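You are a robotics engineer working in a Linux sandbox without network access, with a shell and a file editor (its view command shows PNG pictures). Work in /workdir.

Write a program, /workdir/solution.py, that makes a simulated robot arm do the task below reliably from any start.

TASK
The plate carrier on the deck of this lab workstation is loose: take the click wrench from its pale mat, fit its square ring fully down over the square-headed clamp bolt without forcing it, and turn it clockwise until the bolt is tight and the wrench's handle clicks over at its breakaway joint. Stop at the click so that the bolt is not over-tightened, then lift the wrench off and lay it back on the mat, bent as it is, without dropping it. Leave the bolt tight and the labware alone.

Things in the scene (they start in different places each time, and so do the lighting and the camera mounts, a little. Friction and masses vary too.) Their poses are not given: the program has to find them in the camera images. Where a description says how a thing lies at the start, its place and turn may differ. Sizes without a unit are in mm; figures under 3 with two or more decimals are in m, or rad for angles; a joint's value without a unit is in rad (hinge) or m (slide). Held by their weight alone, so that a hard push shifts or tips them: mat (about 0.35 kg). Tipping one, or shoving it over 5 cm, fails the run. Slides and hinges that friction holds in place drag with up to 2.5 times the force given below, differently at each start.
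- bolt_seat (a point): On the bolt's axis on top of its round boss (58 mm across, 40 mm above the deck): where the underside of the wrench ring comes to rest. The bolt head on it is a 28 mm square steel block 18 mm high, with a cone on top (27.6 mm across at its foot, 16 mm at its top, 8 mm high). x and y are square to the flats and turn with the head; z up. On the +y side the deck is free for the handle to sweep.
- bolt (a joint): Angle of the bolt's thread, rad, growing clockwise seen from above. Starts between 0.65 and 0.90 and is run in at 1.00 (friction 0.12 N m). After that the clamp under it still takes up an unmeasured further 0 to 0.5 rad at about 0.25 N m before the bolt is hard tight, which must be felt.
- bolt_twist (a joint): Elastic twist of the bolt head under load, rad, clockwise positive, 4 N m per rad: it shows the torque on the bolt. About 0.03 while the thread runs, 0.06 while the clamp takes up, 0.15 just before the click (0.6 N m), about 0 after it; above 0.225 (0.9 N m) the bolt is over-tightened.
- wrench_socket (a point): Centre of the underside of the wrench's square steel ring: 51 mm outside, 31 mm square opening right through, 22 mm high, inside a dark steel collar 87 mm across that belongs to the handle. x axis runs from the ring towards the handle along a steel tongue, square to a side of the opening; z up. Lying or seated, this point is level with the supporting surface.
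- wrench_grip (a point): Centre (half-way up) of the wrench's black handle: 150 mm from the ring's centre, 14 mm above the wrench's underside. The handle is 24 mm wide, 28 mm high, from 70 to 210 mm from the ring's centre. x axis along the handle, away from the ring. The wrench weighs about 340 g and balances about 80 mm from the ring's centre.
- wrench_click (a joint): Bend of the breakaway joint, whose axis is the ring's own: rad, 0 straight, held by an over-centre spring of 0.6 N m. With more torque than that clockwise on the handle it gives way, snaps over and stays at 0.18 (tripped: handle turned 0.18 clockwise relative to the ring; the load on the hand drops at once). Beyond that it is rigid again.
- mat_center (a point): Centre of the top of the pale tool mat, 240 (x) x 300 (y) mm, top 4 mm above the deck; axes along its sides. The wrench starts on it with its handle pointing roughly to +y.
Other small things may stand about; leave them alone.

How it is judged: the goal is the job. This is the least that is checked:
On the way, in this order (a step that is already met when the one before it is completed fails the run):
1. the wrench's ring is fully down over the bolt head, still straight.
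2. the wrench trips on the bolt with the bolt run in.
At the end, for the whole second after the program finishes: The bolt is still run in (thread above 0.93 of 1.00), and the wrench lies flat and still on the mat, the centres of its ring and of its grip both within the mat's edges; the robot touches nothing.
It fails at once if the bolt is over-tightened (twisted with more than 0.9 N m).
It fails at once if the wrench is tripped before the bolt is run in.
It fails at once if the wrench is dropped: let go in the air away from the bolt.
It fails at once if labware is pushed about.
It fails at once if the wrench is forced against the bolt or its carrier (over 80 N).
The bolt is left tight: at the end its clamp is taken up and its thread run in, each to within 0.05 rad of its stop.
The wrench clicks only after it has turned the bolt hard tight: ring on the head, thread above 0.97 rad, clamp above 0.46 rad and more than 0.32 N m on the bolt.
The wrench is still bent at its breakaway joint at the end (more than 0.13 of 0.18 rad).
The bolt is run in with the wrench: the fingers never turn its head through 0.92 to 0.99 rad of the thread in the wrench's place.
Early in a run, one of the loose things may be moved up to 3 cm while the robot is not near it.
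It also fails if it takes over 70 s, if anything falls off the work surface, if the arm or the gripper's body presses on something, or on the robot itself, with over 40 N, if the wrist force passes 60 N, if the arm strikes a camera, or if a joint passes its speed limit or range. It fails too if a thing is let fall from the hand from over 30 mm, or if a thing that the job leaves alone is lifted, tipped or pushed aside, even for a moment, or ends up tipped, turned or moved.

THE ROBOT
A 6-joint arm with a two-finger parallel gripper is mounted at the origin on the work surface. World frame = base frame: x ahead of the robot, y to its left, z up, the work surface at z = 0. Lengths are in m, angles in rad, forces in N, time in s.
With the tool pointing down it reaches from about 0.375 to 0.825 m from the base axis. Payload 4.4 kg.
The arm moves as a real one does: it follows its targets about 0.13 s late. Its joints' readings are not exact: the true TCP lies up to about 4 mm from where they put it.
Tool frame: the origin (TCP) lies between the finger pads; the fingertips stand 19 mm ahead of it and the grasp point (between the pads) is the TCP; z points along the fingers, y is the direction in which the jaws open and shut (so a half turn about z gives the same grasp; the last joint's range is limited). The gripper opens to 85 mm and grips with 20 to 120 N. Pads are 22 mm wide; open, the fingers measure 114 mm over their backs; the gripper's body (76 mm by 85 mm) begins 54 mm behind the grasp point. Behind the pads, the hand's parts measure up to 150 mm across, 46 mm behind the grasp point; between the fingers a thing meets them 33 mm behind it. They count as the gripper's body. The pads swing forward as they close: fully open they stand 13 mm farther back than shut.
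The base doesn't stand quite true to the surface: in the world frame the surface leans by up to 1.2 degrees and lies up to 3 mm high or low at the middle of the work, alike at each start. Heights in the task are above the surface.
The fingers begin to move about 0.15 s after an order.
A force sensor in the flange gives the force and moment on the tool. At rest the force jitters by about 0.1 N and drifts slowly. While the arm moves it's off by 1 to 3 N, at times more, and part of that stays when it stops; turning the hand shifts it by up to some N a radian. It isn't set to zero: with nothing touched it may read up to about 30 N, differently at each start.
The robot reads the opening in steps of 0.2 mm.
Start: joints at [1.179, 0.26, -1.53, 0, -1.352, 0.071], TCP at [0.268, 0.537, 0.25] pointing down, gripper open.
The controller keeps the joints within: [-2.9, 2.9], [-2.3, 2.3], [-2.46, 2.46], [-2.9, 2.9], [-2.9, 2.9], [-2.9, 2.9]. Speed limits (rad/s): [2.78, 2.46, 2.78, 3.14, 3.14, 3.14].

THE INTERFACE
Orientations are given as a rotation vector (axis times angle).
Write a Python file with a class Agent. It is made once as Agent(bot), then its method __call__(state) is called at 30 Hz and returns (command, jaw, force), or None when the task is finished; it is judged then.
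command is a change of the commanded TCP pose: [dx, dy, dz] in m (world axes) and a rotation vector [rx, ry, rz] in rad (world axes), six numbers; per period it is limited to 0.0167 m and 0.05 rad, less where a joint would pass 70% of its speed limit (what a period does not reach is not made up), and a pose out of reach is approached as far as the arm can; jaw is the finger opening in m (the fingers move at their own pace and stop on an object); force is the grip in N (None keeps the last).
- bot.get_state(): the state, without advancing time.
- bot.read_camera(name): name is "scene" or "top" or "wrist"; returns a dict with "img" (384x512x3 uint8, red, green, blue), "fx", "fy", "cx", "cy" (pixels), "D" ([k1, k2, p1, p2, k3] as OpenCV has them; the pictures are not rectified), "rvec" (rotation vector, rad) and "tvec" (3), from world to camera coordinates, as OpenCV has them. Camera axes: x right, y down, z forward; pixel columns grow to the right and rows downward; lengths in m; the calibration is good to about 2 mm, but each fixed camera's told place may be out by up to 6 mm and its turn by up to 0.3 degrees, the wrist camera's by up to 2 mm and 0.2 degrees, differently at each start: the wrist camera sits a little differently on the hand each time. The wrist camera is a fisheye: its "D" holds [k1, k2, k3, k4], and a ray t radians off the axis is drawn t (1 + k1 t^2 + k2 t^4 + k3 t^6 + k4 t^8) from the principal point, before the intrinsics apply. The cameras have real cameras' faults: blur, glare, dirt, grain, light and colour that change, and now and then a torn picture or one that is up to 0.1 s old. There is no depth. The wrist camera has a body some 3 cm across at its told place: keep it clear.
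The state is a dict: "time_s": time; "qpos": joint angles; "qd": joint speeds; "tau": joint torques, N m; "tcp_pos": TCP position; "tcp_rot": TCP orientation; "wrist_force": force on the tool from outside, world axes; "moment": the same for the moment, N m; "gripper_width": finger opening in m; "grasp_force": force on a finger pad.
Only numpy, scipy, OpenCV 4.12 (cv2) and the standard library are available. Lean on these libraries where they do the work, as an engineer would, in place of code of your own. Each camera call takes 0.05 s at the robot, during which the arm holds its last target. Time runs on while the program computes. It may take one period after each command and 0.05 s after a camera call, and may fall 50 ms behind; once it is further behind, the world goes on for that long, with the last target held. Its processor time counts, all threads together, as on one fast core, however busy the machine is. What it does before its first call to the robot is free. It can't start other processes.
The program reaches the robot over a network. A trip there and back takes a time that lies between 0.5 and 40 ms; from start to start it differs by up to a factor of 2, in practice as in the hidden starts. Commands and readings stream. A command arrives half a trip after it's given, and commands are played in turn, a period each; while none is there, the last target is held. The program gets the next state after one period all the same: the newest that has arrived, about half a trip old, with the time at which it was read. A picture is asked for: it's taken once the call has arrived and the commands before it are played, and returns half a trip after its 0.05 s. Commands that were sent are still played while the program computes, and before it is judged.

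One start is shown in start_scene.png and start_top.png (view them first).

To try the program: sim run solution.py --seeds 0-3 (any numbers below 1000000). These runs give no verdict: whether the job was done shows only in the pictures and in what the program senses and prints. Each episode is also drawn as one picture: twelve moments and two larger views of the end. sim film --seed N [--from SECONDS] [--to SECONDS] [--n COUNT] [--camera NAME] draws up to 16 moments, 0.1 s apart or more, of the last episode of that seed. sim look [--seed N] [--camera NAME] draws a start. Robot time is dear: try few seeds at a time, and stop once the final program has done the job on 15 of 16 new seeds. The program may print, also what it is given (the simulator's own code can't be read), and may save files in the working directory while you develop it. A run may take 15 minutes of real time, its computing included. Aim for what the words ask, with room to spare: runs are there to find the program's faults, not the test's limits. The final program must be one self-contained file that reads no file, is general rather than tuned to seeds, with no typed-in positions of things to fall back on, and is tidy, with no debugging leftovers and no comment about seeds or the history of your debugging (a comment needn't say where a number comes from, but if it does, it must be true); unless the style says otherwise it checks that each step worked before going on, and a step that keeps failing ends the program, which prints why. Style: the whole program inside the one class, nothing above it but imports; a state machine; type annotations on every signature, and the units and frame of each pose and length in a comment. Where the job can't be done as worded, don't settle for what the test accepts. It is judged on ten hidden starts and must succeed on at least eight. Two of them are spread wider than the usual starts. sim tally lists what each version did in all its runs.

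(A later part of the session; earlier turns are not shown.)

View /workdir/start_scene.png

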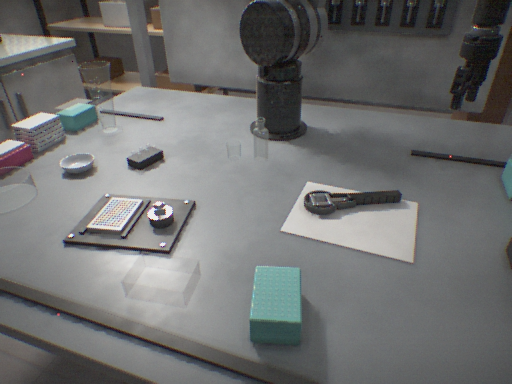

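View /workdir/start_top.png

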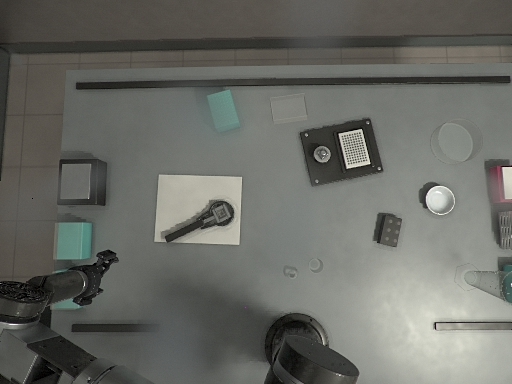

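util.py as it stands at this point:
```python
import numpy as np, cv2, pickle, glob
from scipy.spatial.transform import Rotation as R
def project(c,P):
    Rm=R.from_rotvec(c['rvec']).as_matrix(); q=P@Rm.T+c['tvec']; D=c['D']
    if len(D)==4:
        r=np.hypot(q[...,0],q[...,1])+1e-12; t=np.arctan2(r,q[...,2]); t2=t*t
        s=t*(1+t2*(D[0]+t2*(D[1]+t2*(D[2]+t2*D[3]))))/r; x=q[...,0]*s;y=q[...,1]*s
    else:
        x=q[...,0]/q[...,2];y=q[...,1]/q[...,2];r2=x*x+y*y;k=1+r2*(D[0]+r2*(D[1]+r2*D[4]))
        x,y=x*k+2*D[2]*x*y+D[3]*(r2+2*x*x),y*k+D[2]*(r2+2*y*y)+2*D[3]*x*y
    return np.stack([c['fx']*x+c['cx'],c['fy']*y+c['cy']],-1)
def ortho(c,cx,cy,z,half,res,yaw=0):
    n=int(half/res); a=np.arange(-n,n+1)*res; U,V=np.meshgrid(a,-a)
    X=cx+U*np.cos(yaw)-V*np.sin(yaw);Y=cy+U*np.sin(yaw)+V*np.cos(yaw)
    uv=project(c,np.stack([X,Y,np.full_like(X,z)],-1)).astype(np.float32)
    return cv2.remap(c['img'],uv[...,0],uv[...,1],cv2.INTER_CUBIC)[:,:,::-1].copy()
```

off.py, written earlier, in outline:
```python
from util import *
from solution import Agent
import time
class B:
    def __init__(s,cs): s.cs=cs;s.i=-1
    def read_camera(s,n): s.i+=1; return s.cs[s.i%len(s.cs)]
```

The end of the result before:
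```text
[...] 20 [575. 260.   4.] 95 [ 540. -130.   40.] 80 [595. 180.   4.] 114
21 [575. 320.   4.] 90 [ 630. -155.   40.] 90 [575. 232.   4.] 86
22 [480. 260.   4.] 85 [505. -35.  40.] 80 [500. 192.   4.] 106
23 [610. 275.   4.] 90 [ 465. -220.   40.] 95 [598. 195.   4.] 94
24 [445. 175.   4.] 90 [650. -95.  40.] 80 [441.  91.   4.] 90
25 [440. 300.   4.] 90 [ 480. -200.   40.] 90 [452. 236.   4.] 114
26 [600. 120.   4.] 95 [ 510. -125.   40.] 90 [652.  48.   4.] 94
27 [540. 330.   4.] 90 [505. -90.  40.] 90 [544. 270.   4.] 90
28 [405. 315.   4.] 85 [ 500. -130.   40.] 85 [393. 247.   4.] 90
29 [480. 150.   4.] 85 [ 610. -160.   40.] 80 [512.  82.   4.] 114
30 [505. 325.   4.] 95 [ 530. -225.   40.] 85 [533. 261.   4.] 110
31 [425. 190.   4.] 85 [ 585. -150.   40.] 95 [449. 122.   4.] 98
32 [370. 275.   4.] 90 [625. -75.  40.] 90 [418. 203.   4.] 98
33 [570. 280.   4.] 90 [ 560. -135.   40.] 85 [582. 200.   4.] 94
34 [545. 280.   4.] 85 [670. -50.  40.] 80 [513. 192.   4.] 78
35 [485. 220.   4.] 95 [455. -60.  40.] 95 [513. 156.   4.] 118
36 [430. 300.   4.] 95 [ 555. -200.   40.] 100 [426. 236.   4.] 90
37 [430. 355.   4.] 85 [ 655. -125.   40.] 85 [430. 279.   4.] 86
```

```bash
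cd /workdir; cat > go.sh <<'E'
cat solution.py devtail.py > dev.py; sim run dev.py --seeds $1
E
cat > plot.py <<'E'
from util import *
import sys
def plot(L,series,W=900,H=150):
    t=np.array([l['time_s'] for l in L]);out=[]
    for name,f in series:
        Y=np.array([np.atleast_1d(f(l)) for l in L]);im=np.full((H,W,3),255,np.uint8);lo,hi=Y.min(),Y.max()+1e-9
        X=60+(t-t[0])/(t[-1]-t[0])*(W-70);y=lambda v:H-8-(v-lo)/(hi-lo)*(H-22)
        for s in range(int(t[0])+1,int(t[-1])+1):
            x=int(np.interp(s,t,X));cv2.line(im,(x,0),(x,H),(225,)*3);cv2.putText(im,str(s),(x,H-1),0,.3,(120,)*3)
        if lo<0<hi:cv2.line(im,(60,int(y(0))),(W,int(y(0))),(160,)*3)
        for k in range(Y.shape[1]):cv2.polylines(im,[np.c_[X,y(Y[:,k])].astype(np.int32)],False,[(0,0,220),(0,150,0),(220,0,0)][k],1,cv2.LINE_AA)
        cv2.putText(im,name,(70,12),0,.45,(0,0,0));cv2.putText(im,f'{hi:.2f}',(0,18),0,.4,(0,0,0));cv2.putText(im,f'{lo:.2f}',(0,H-8),0,.4,(0,0,0));cv2.line(im,(0,H-1),(W,H-1),(0,0,0));out.append(im)
    return np.vstack(out)
def tool(l,v): return R.from_euler('z',l['heading']).inv().apply(v)
def yaw(l): return (R.from_rotvec(l['tcp_rot']).as_euler('ZYX')[0])%(2*np.pi)-np.pi
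SER=[('F radial,tang,z',lambda l:tool(l,l['load'][:3])),('M',lambda l:tool(l,l['load'][3:])),('torque',lambda l:l['tq']),('ring-seat xy mm (radial,tang)',lambda l:tool(l,l['ring']-l['seat'])[:2]*1000),('ring z',lambda l:min(l['ring'][2]-l['seat'][2],.03)*1000),('heading',lambda l:[np.degrees(l['heading']),np.degrees(yaw(l))])]
def bolt(f):
    log,V=pickle.load(open(f,'rb'))
    return [l for l in log if l['name'] in('fit','tighten','lift_off') and l['ring'][2]-l['seat'][2]<.034 and np.linalg.norm((l['ring']-l['seat'])[:2])<.02]
if __name__=='__main__':
    fs=sys.argv[1:]; cv2.imwrite('/tmp/p.png',np.hstack([plot(bolt(f),SER,W=min(1200,1900//len(fs))) for f in fs]))
E
sh go.sh 0
```

```text
seed 0: ran (43.2 s, 0.54 s of it while the program computed)
  peaks (forces smoothed over 0.04 s; joint_speed as a share of its limit): {'wrist_N': 25.52, 'joint_speed': 0.39}
  printed:
    [0.0]locate [0.1]survey_bolt [12.5]survey_wrench [16.3]grasp [22.1]fit fit: the ring stopped 16 mm above the boss
    [29.1]fit fit: the ring stopped 16 mm above the boss
    [34.1]fit fit: the ring stopped 16 mm above the boss
    [39.1]lift_off lift_off: the ring sticks on the head
    [40.5]lift_off lift_off: the ring sticks on the head
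    [41.2]lift_off lift_off: the ring sticks on the head
    Gave up, fit failed: the ring stopped 16 mm above the boss
    data/r_21483_591_-159.pkl
seed 0 drawn, picture: /workdir/pics/film_8_0.png
1 run
```

```bash
cd /workdir; python3 plot.py data/r_21483*; python3 -c "
from plot import *
log,V=pickle.load(open(glob.glob('data/r_21483*')[0],'rb'))
for v in V: print(v['name'],(v['seat']*1000).round(1),(v['ring']*1000).round(1),(v['socket']*1000).round(1),np.degrees([v['heading'],v['wh']]).round(1))
print(log[-1]['socket'])
for l in log:
    if 18.3<l['time_s']<21: print(round(l['time_s'],2),l['load'].round(2),l['gripper_width'],l['grasp_force'])
" | awk 'NR<14||NR%3==0'; sim film --seed 0 --from 26 --to 30 --n 4 --camera wrist
```

View /tmp/p.png

View /workdir/pics/film_8_0.png

```text
locate [0. 0. 0.] [0. 0. 0.] [110.   0.  24.] [0. 0.]
locate [ 595. -150.   40.] [513. 147.   4.] [110.   0.  24.] [  0. 114.]
survey_bolt [ 595. -150.   40.] [513. 147.   4.] [110.   0.  24.] [  0. 114.]
survey_bolt [ 591. -160.   40.] [513. 147.   4.] [110.   0.  24.] [  0. 114.]
survey_bolt [ 591. -160.   40.] [513. 147.   4.] [110.   0.  24.] [  0. 114.]
survey_bolt [ 591. -160.   40.] [513. 147.   4.] [110.   0.  24.] [  0. 114.]
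survey_bolt [ 591. -160.   40.] [513. 147.   4.] [110.   0.  24.] [  0. 114.]
survey_bolt [ 590.9 -158.    41.5] [513. 147.   4.] [110.   0.  24.] [ 83. 114.]
survey_wrench [ 591.3 -158.7   41.5] [513. 147.   4.] [110.   0.  24.] [ 83. 114.]
survey_wrench [ 591.3 -158.7   41.5] [513. 147.   4.] [110.   0.  24.] [ 83. 114.]
grasp [ 591.3 -158.7   41.5] [502.5 144.6   4.9] [110.   0.  24.] [ 83.  113.2]
grasp [ 591.3 -158.7   41.5] [502.6 144.5   5.8] [110.3   0.3  23.9] [ 83.  113.2]
[0.10976265 0.00080308 0.02391045]
18.37 [-0.21 -0.03  0.08 -0.01  0.    0.  ] 0.04505000000000001 0.0
18.66 [ 0.04  0.03 -0.24  0.01  0.   -0.  ] 0.04505000000000001 0.0
18.76 [-0.18  0.12  0.05 -0.    0.01 -0.  ] 0.04505000000000001 0.0
18.86 [-0.09  0.13  0.12  0.01  0.   -0.01] 0.04369000000000001 0.0
18.96 [-0.12 -0.09  0.11 -0.    0.    0.  ] 0.03944 0.0
19.06 [-0.23 -0.08  0.23 -0.    0.   -0.  ] 0.03519 0.0
19.16 [-0.12  0.01  0.07 -0.    0.    0.01] 0.030940000000000002 0.0
19.26 [-0.13  0.08 -0.05 -0.    0.   -0.01] 0.026690000000000002 0.0
19.36 [-2.31 -0.06 18.8   0.06  0.26  0.1 ] 0.02346 35.02456605434418
19.46 [-1.880e+00 -2.600e-01  1.724e+01  1.000e-02  2.300e-01  1.100e-01] 0.02346 34.8130077123642
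19.56 [-1.700e+00 -3.200e-01  1.727e+01  1.000e-02  2.200e-01  1.000e-01] 0.02346 34.813302755355835
19.66 [-1.890e+00 -1.000e-01  1.716e+01  1.000e-02  2.200e-01  1.100e-01] 0.02346 34.813358187675476
19.76 [-1.72e+00 -2.10e-01  1.69e+01  1.00e-02  2.20e-01  1.00e-01] 0.02346 34.81278598308563
19.86 [-1.680e+00 -2.600e-01  1.736e+01  1.000e-02  2.200e-01  1.100e-01] 0.02346 34.81334745883942
19.96 [-1.770e+00 -2.200e-01  1.725e+01  1.000e-02  2.200e-01  1.000e-01] 0.02346 34.813000559806824
20.06 [-0.13 -0.36 -3.07 -0.01  0.04 -0.02] 0.02329 34.39178824424744
20.16 [ 0.06 -0.15 -3.54  0.12  0.06 -0.  ] 0.02159 120.70643663406372
20.26 [ 0.11  0.15 -3.92  0.12  0.05  0.  ] 0.02159 120.70549964904785
20.36 [-0.44 -0.07 -4.24  0.11  0.06  0.  ] 0.02159 120.70488452911377
20.46 [-0.15  0.24 -4.26  0.13  0.06  0.01] 0.02159 120.70476293563843
20.56 [ 0.06  0.19 -4.14  0.12  0.05  0.  ] 0.02159 120.70557832717896
20.66 [ 0.13  0.01 -4.34  0.12  0.05 -0.  ] 0.02159 120.70547819137573
20.76 [-0.61 -0.05 -4.2   0.12  0.09 -0.  ] 0.02159 120.704505443573
20.86 [-0.21 -0.26 -3.67  0.12  0.07  0.  ] 0.02159 120.71304559707642
20.96 [ 0.07  0.13 -3.56  0.12  0.04 -0.  ] 0.02159 120.7322645187378
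picture: /workdir/pics/part_0_0.png
```

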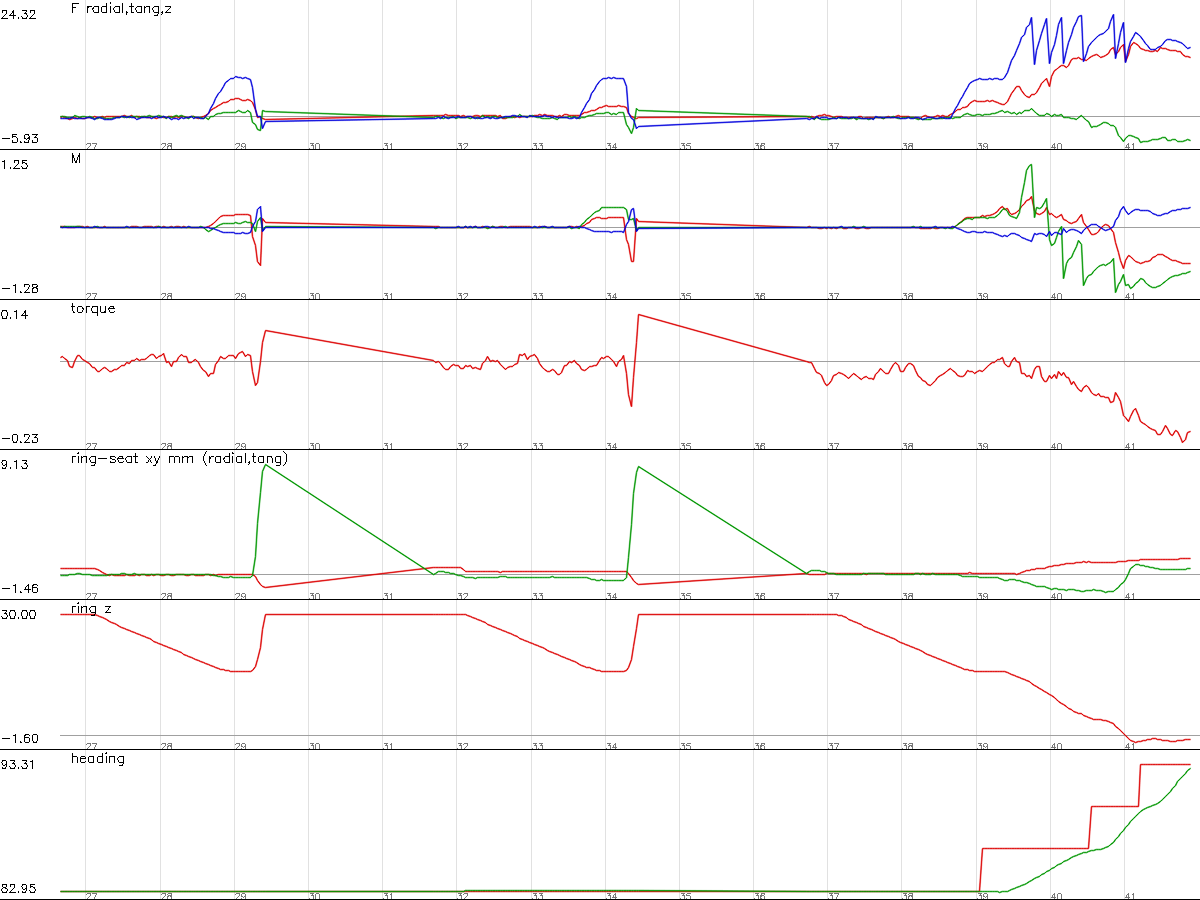

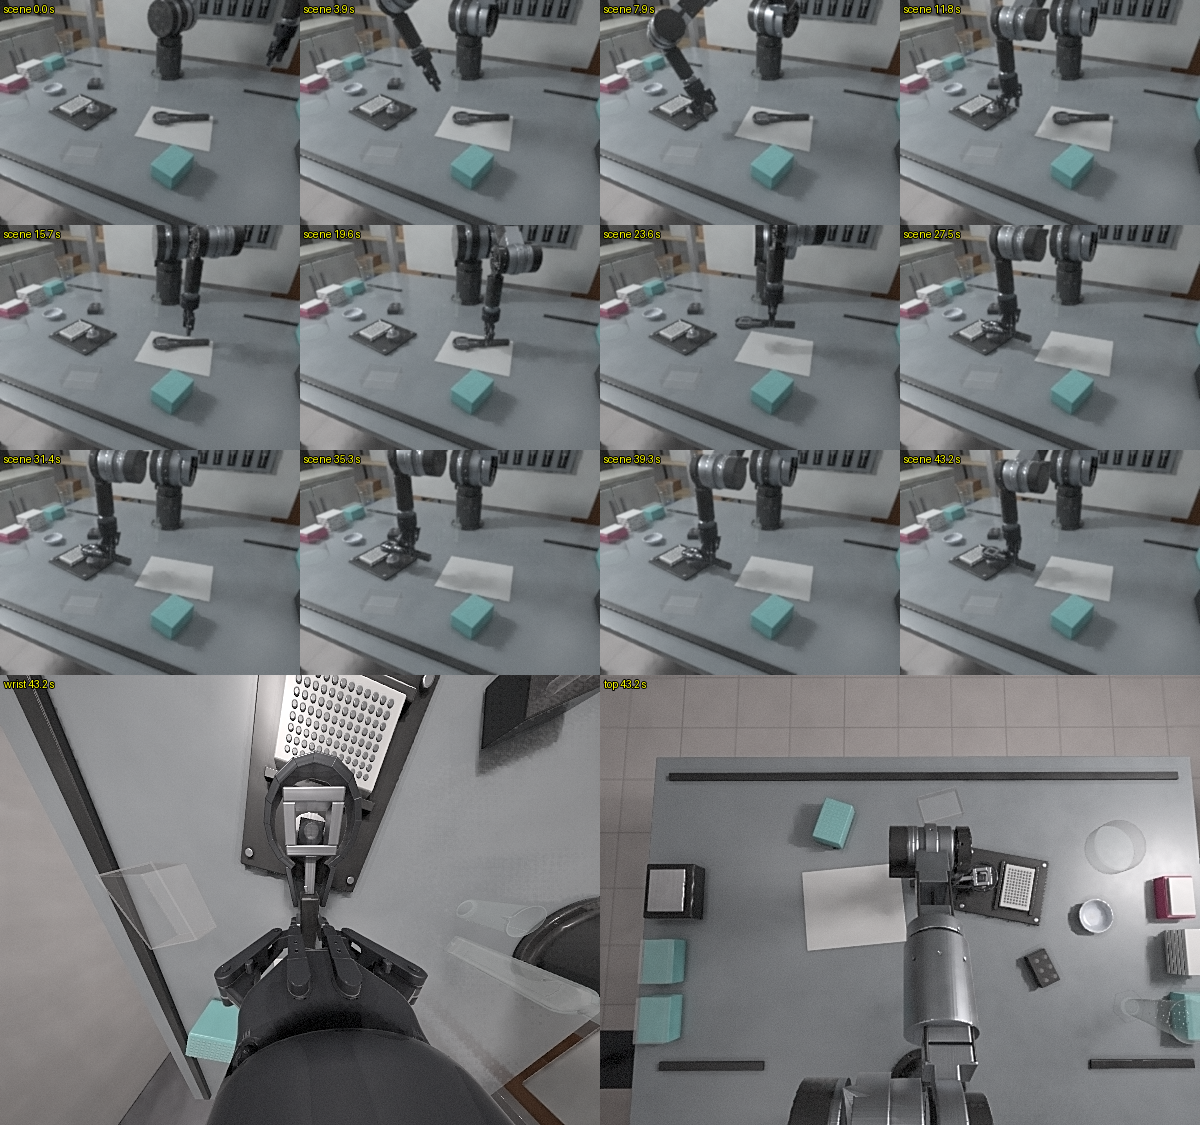

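```bash
cd /workdir; cat > ov.py <<'E'
from off import *
import sys
def gv(v): return Agent.View(v['v'][0].astype(np.float32),*v['v'][1:])
def nrm(i): return cv2.cvtColor(np.clip(i*245/np.percentile(i,99),0,255).astype(np.uint8),cv2.COLOR_GRAY2BGR)
def sq(im,h,px,a=0,col=(0,0,255)):
    c=im.shape[0]//2
    for k in range(4):
        n=np.array([np.cos(a+k*np.pi/2),np.sin(a+k*np.pi/2)]);t=np.array([-n[1],n[0]])
        for s in np.linspace(-1,1,9): cv2.circle(im,tuple(np.round(c+(n+s*t)*h/px).astype(int)),1,col,-1)
if __name__=='__main__':
    log,Vs=pickle.load(open(sys.argv[1],'rb'));rows=[];px=.00025;H=220
    g=[v for v in Vs if v['name']=='grasp'];sock=[l for l in log if l['name']=='fit'][0]['socket'];fl=[l for l in log if l['name']=='fit'][0]
    r=[]
    w=[v for v in Vs if v['name']=='survey_wrench']
    for v in w[:2]+g[:2]:
        T=R.from_rotvec(v['st']['tcp_rot']);c=v['st']['tcp_pos']+T.apply(sock) if v is g[1] else g[1]['ring']
        im=nrm(A.rectify(gv(v),c+[0,0,.022],H,px,g[1]['wh']));sq(im,.0255,px);sq(im,.0155,px);cv2.circle(im,(H,H),int(.0435/px),(0,255,0));r.append(im)
    rows.append(np.hstack(r));r=[]
    b=[v for v in Vs if v['name']=='survey_bolt']
    for v in b[1:5]:
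        im=nrm(A.rectify(gv(v),b[5]['seat']+[0,0,.018],H,px/2));sq(im,.014,px/2,b[5]['heading']);r.append(im)
    rows.append(np.hstack(r))
    im=nrm(A.rectify(gv(b[5]),fl['seat'],H,px));cv2.circle(im,(H,H),int(.029/px),(0,255,0))
    rows.append(np.hstack([im]+[im*0]*3))
    cv2.imwrite('/tmp/o.png',np.vstack(rows))
E
python3 ov.py data/r_21483*
```

View /tmp/o.png

View /workdir/pics/part_0_0.png

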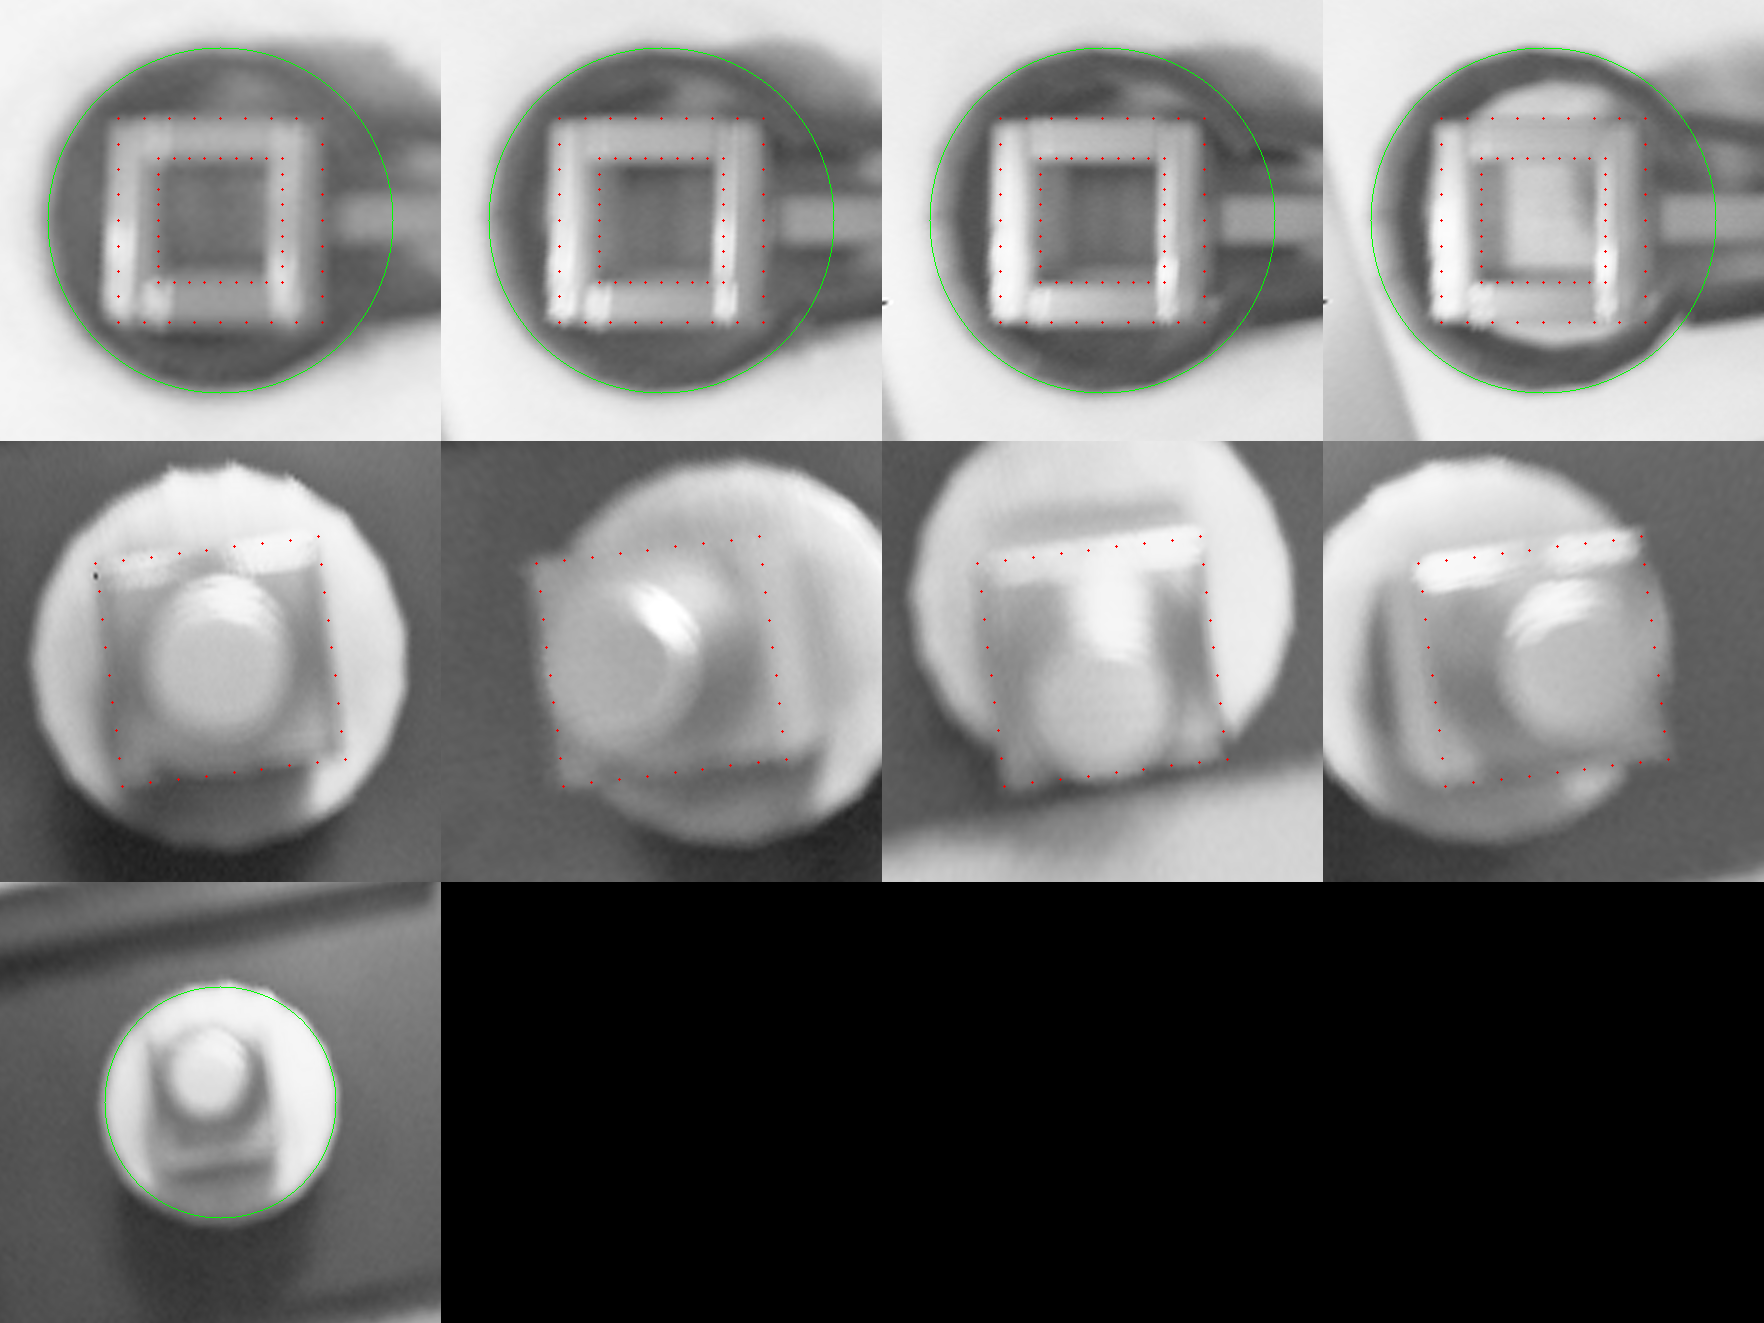

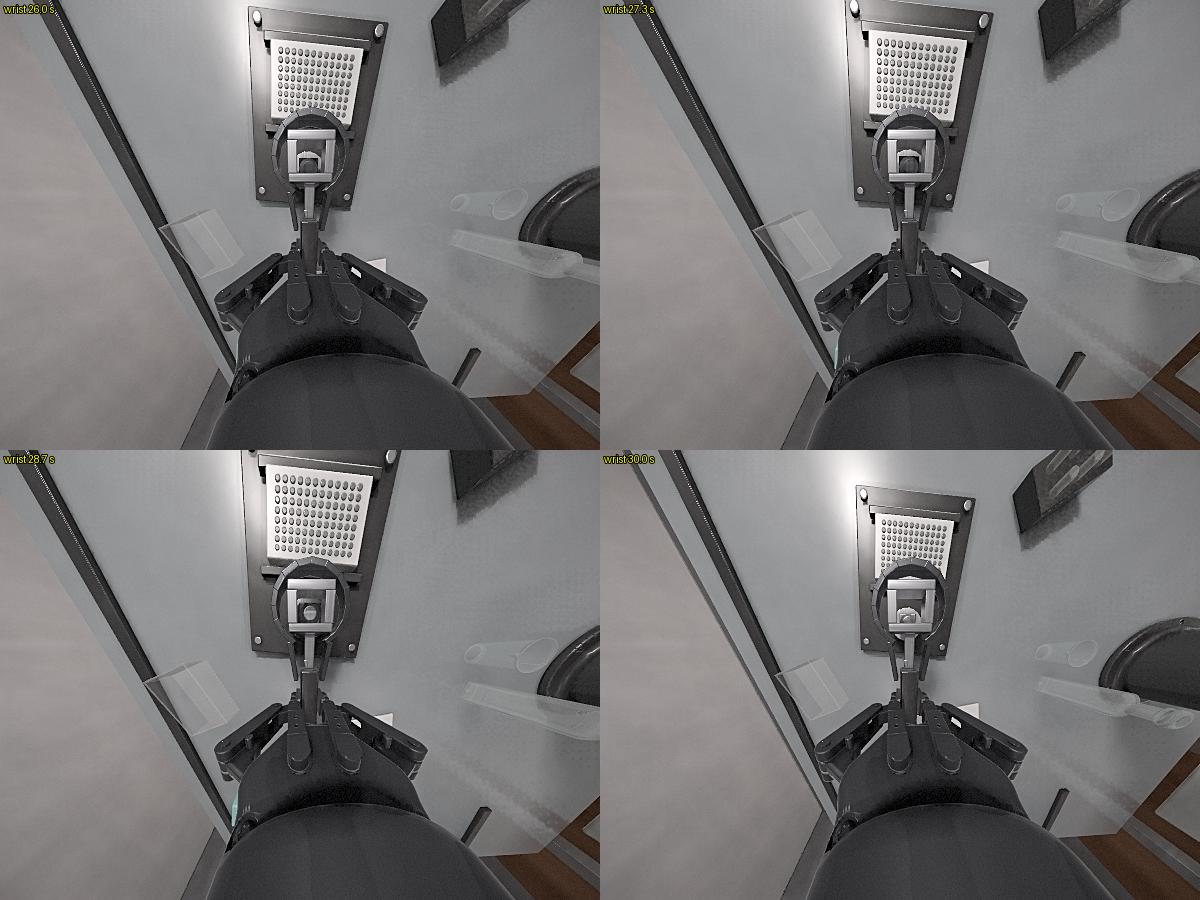

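```bash
cd /workdir; cat > ov2.py <<'E'
from ov import *
rows=[];px=.00025;H=220
for f in sorted(glob.glob('data/p2*')):
    log,sh=pickle.load(open(f,'rb'));S={};ST={}
    for t,c,st in sh:S.setdefault(t,[]).append(c);ST[t]=st
    w=S['det2'][0];A.wrench_heading=w[3];vs=[V(S[t]) for t in ['w_hi','w0','w1']]
    top,r=A.fit_circle(vs,'collar',np.array([w[1],w[2],.027]),.0435,4);print(top*1000,r)
    row=[]
    for v,dz in zip(vs+[V(S['w3'])],[0,0,0,.025]):
        im=nrm(A.rectify(v,top+[0,0,dz],H,px,w[3]));sq(im,.0255,px);sq(im,.0155,px);cv2.circle(im,(H,H),int(.0435/px),(0,255,0));row.append(im)
    rows.append(np.hstack(row))
cv2.imwrite('/tmp/o.png',np.vstack(rows))
E
python3 ov2.py
```

View /tmp/o.png

```text
[583.2 204.9  28.4] 0.04358409186806548
[545.4 203.5  27.3] 0.04329248619404385
[420.2 216.4  30.3] 0.04228193229965428
[502.8 144.5  29.1] 0.04275929907960107
```

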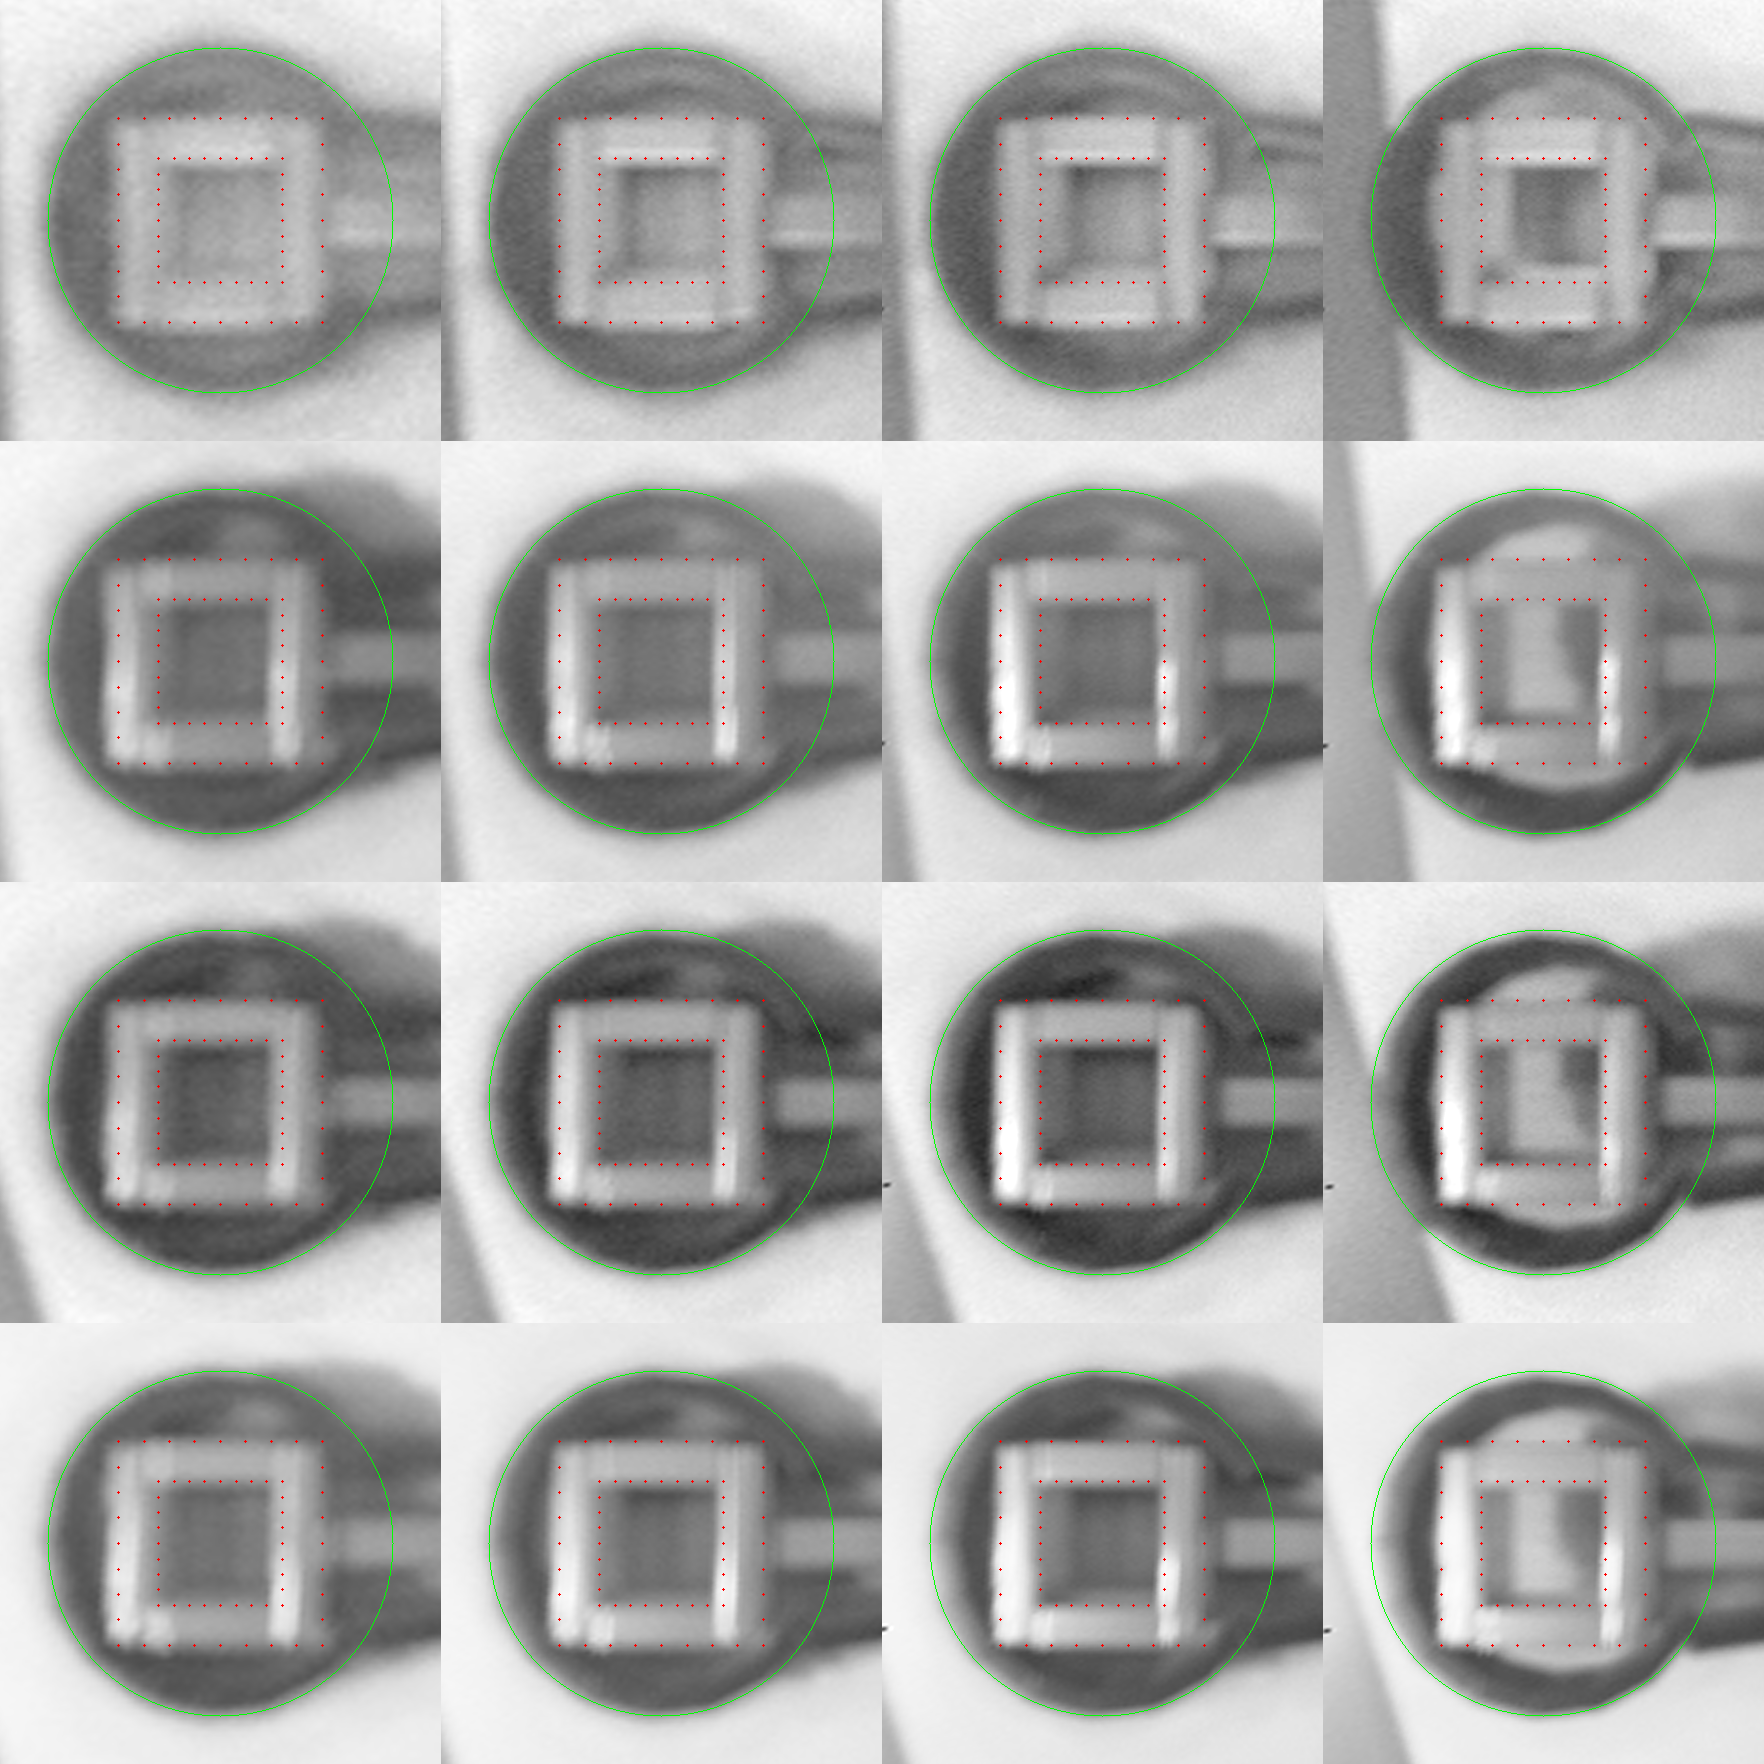

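```bash
cd /workdir; cat > gam.py <<'E'
from ov import *
from scipy.ndimage import gaussian_filter1d as gf
np.set_printoptions(suppress=True,precision=2,linewidth=200)
def G(v,g): return v._replace(grey=np.float32(255*(v.grey/255)**g))
def edges(v,c,h):
    px=.0002;H=250;im=A.rectify(v,c,H,px,h);x=(np.arange(2*H+1)-H)*px*1000
    def pk(p,at,sg):
        d=sg*gf(p,3,order=1);m=abs(x-at)<4;return round(x[m][d[m].argmax()]-at,1)
    p=im[H-55:H+55].mean(0);q=im[:,H-55:H+55].mean(1)
    return [pk(p,-25.5,1),pk(p,15.5,1),pk(im[H-20:H+20].mean(0),-43.5,-1)],[pk(q,-25.5,1),pk(q,25.5,-1)]
for f in sorted(glob.glob('data/p2*')):
    log,sh=pickle.load(open(f,'rb'));S={};ST={}
    for t,c,st in sh:S.setdefault(t,[]).append(c);ST[t]=st
    w=S['det2'][0];A.wrench_heading=w[3];u=A.direction(w[3]);b=S['det'][0][1];base=None
    s0,_=A.match(V(S['b_hi']),'c',A.boss_pattern,np.array([b[1],b[2],.04]),.04,[0],.002)
    for g in (1,2.2,3):
        vs=[G(V(S[t]),g) for t in ['w_hi','w0','w1']]
        top,r=A.fit_circle(vs,'collar',np.array([w[1],w[2],.027]),.0435,4)
        if base is None:base=top
        s,rb=A.fit_circle([G(V(S[t]),g) for t in ['b0','b2','b3','b4']],'boss',s0,.029,4)
        print(g,top*1000,round((top-base)@u*1000,2),round(r*1000,2),edges(vs[2],top,w[3]),edges(vs[0],top,w[3]),'boss',s*1000,round(rb*1000,2))
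    print()
log,Vs=pickle.load(open(glob.glob('data/r_21483*')[0],'rb'))
X=[];Y=[]
for l in log:
    if 39.5<l['time_s']<42 :
        r=l['ring']-l['tcp_pos'];F=l['load'][:3];M=l['load'][3:]
        print(round(l['time_s'],2),F,M) if 0 else None
# arm geometry
Q=np.array([l['qpos'] for l in log]);P=np.array([l['tcp_pos'] for l in log]);Z=R.from_rotvec([l['tcp_rot'] for l in log]).as_matrix()[:,:,2]
Am=np.c_[np.ones(len(Q)),np.cos(Q[:,1]),np.cos(Q[:,1]-Q[:,2]),np.sin(Q[:,1]-Q[:,2]),Z[:,2]];c,res,*_=np.linalg.lstsq(Am,P[:,2],rcond=None);print(c.round(4).tolist(),res)
# free-motion inertial loads
L=[l for l in log if l['name']=='fit'];F=np.array([l['wrist_force'] for l in L]);M=np.array([l['moment'] for l in L])
for l in L:
    if 28.5<l['time_s']<29.4 or 33.5<l['time_s']<34.4: 
        T=R.from_euler('z',l['heading']).inv();print(round(l['time_s'],2),T.apply(l['load'][:3]),T.apply(l['load'][3:]),((l['ring']-l['seat'])*1000)[2].round(1))
E
python3 gam.py
```

```text
1 [583.16 204.89  28.42] 0.0 43.58 ([np.float64(-0.7), np.float64(-0.1), np.float64(1.3)], [np.float64(-0.5), np.float64(1.5)]) ([np.float64(-1.5), np.float64(-0.3), np.float64(0.3)], [np.float64(-0.7), np.float64(2.7)]) boss [457.38 -47.48  41.01] 29.3
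2.2 [583.78 203.63  25.42] -1.33 45.36 ([np.float64(-0.5), np.float64(0.9), np.float64(-2.1)], [np.float64(-0.3), np.float64(2.7)]) ([np.float64(-0.3), np.float64(0.7), np.float64(-1.7)], [np.float64(-0.1), np.float64(1.3)]) boss [457.41 -47.5   41.25] 28.81
Traceback (most recent call last):
  File "/workdir/gam.py", line 18, in <module>
    top,r=A.fit_circle(vs,'collar',np.array([w[1],w[2],.027]),.0435,4)
          ~~~~~~~~~~~~^^^^^^^^^^^^^^^^^^^^^^^^^^^^^^^^^^^^^^^^^^^^^^^^
  File "/workdir/solution.py", line 528, in fit_circle
    raise self.StepFailed(f"the {name}'s edge does not fit its circle")
solution.Agent.StepFailed: the collar's edge does not fit its circle
```

```bash
cd /workdir; sed -i 's/for g in (1,2.2,3)/for g in (1,1.5,2.2)/; s/return round(x\[m\]\[d\[m\].argmax()\]-at,1)/return float(round(x[m][d[m].argmax()]-at,1))/' gam.py; python3 gam.py
```

```text
1 [583.16 204.89  28.42] 0.0 43.58 ([-0.7, -0.1, 1.3], [-0.5, 1.5]) ([-1.5, -0.3, 0.3], [-0.7, 2.7]) boss [457.38 -47.48  41.01] 29.3
1.5 [583.3  203.67  26.44] -1.23 44.3 ([-0.3, 0.9, 0.9], [-0.7, 2.1]) ([-0.1, 0.7, -1.1], [-0.7, 2.9]) boss [457.42 -47.52  41.14] 29.08
2.2 [583.78 203.63  25.42] -1.33 45.36 ([-0.5, 0.9, -2.1], [-0.3, 2.7]) ([-0.3, 0.7, -1.7], [-0.1, 1.3]) boss [457.41 -47.5   41.25] 28.81

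1 [545.43 203.46  27.3 ] 0.0 43.29 ([-2.3, -1.7, 0.7], [-0.1, 0.9]) ([-3.3, -3.3, -0.1], [0.3, 1.7]) boss [555.18 -90.    41.3 ] 29.22
1.5 [545.48 202.2   26.35] -1.26 43.9 ([-1.5, -0.7, 1.1], [-0.3, 0.7]) ([-2.1, -2.1, 0.5], [0.3, 1.5]) boss [555.15 -89.99  41.37] 29.07
2.2 [545.57 202.03  26.07] -1.44 44.52 ([-1.1, -0.5, -1.3], [-0.1, 0.5]) ([-1.9, -1.7, -0.9], [0.5, -0.3]) boss [555.08 -89.97  41.59] 28.83

1 [420.23 216.4   30.27] 0.0 42.28 ([-1.5, -1.7, 0.1], [0.3, 0.7]) ([-3.1, -3.1, 1.7], [-0.3, 0.7]) boss [599.33 -66.66  41.69] 29.31
1.5 [420.25 215.29  29.03] -1.07 43.06 ([-0.9, -0.7, 0.1], [0.1, 0.5]) ([-2.1, -1.9, 0.9], [-0.3, -0.1]) boss [599.3  -66.69  41.79] 29.08
2.2 [420.49 214.59  27.37] -1.81 44.12 ([-0.5, -0.1, -0.7], [0.3, 0.3]) ([-1.5, -1.3, -0.7], [0.3, -0.1]) boss [599.3  -66.67  42.02] 28.76

1 [502.8  144.48  29.06] 0.0 42.76 ([-1.7, -1.3, 1.7], [0.1, 0.7]) ([-2.9, -2.9, 2.1], [-0.5, 0.9]) boss [ 590.89 -158.46   41.53] 29.46
1.5 [502.86 143.6   26.49] -0.83 43.83 ([-2.1, -0.9, 0.5], [-0.3, 0.9]) ([-2.7, -2.3, 0.9], [-0.3, -0.1]) boss [ 590.89 -158.48   41.51] 29.27
2.2 [503.04 143.19  24.89] -1.28 44.75 ([-2.3, -0.7, -0.3], [-0.3, 0.9]) ([-2.5, -1.7, -1.5], [-0.1, 0.1]) boss [ 590.88 -158.53   41.45] 29.02

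[0.1064, 0.3604, 0.4922, 0.0269, 0.1275] [0.]
28.52 [-0.4  -0.07 -0.16] [0. 0. 0.] 18.5
28.55 [-0.14 -0.24 -0.42] [0.   0.01 0.  ] 18.3
28.58 [ 0.07 -0.41 -0.46] [ 0.   -0.01  0.  ] 18.0
28.62 [ 0.43 -0.22  0.02] [-0.   -0.04  0.  ] 17.7
28.65 [ 0.81 -0.54  0.83] [ 0.01 -0.09 -0.  ] 17.5
28.68 [ 1.5  -0.    2.01] [ 0.04 -0.05 -0.02] 17.2
28.72 [1.99 0.02 3.23] [ 0.08 -0.02 -0.03] 17.0
28.75 [2.18 0.63 4.25] [ 0.12  0.   -0.05] 16.8
28.78 [2.63 0.76 5.44] [ 0.17  0.03 -0.07] 16.6
28.82 [2.83 0.9  6.06] [ 0.21  0.05 -0.09] 16.4
28.85 [3.38 0.94 7.1 ] [ 0.23  0.07 -0.1 ] 16.2
28.88 [3.47 1.15 8.1 ] [ 0.24  0.08 -0.11] 16.0
28.92 [3.73 1.16 8.53] [ 0.23  0.08 -0.1 ] 15.9
28.95 [4.17 0.99 8.99] [ 0.23  0.08 -0.11] 15.9
28.98 [4.22 1.07 9.19] [ 0.24  0.08 -0.11] 15.8
29.02 [4.24 1.04 9.51] [ 0.25  0.09 -0.11] 15.8
29.05 [4.24 1.47 9.26] [ 0.25  0.08 -0.11] 15.8
29.08 [4.11 1.31 9.34] [ 0.26  0.08 -0.12] 15.8
29.12 [3.99 1.06 9.17] [ 0.25  0.1  -0.11] 15.8
29.15 [3.93 1.1  9.22] [ 0.25  0.11 -0.12] 15.8
29.18 [4.02 1.47 9.19] [ 0.25  0.11 -0.12] 15.8
29.22 [3.95 1.   8.75] [ 0.24  0.1  -0.11] 15.8
29.25 [ 3.52 -1.38  7.05] [-0.19  0.07  0.02] 16.1
29.28 [ 1.68 -1.81  1.75] [-0.35 -0.09  0.12] 16.9
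29.32 [-0.16 -3.06  0.13] [-0.67  0.12  0.36] 18.8
29.35 [ 0.14 -3.3  -0.01] [-0.75  0.19  0.42] 21.8
29.38 [-0.38  1.44 -2.78] [ 0.17 -0.06 -0.07] 26.3
33.52 [ 0.26  0.03 -0.3 ] [ 0.01 -0.01  0.01] 18.7
33.55 [ 0.23 -0.09 -0.28] [ 0.01 -0.01  0.  ] 18.5
33.58 [ 0.24  0.08 -0.12] [ 0.   -0.01 -0.  ] 18.2
33.62 [ 0.31 -0.2  -0.45] [ 0.01 -0.01  0.  ] 17.9
33.65 [ 0.4  -0.27 -0.12] [ 0.01 -0.01  0.01] 17.6
33.68 [ 0.55 -0.18  1.07] [ 0.01  0.05 -0.01] 17.4
33.72 [ 0.97 -0.18  2.13] [ 0.03  0.1  -0.01] 17.1
33.75 [1.01 0.03 3.06] [ 0.07  0.15 -0.02] 16.9
33.78 [1.35 0.35 4.17] [ 0.1   0.19 -0.03] 16.7
33.82 [1.57 0.27 5.45] [ 0.15  0.24 -0.06] 16.5
33.85 [1.54 0.63 6.41] [ 0.18  0.3  -0.08] 16.3
33.88 [1.83 0.84 7.33] [ 0.2   0.32 -0.09] 16.1
33.92 [2.11 0.91 8.29] [ 0.2   0.33 -0.09] 16.0
33.95 [2.23 0.81 8.76] [ 0.17  0.4  -0.07] 15.9
33.98 [2.51 0.7  9.05] [ 0.18  0.39 -0.08] 15.8
34.02 [2.59 1.01 9.15] [ 0.18  0.39 -0.08] 15.7
34.05 [2.47 0.94 9.22] [ 0.19  0.39 -0.08] 15.8
34.08 [2.58 0.6  9.19] [ 0.2   0.4  -0.09] 15.8
34.12 [2.55 0.84 9.22] [ 0.2   0.4  -0.09] 15.8
34.15 [2.56 0.63 9.16] [ 0.2   0.39 -0.09] 15.8
34.18 [2.65 0.93 9.14] [ 0.2   0.39 -0.09] 15.8
34.22 [2.52 1.01 9.15] [ 0.2   0.39 -0.09] 15.7
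34.25 [2.37 0.93 9.1 ] [ 0.19  0.4  -0.09] 15.7
34.28 [ 2.16 -1.8   7.17] [-0.24  0.35  0.06] 16.0
34.32 [ 0.77 -2.44  0.95] [-0.34  0.15  0.11] 16.9
34.35 [ 0.02 -4.01 -0.39] [-0.67  0.16  0.35] 18.7
34.38 [-0.23 -2.46 -0.6 ] [-0.68  0.17  0.38] 21.9
```

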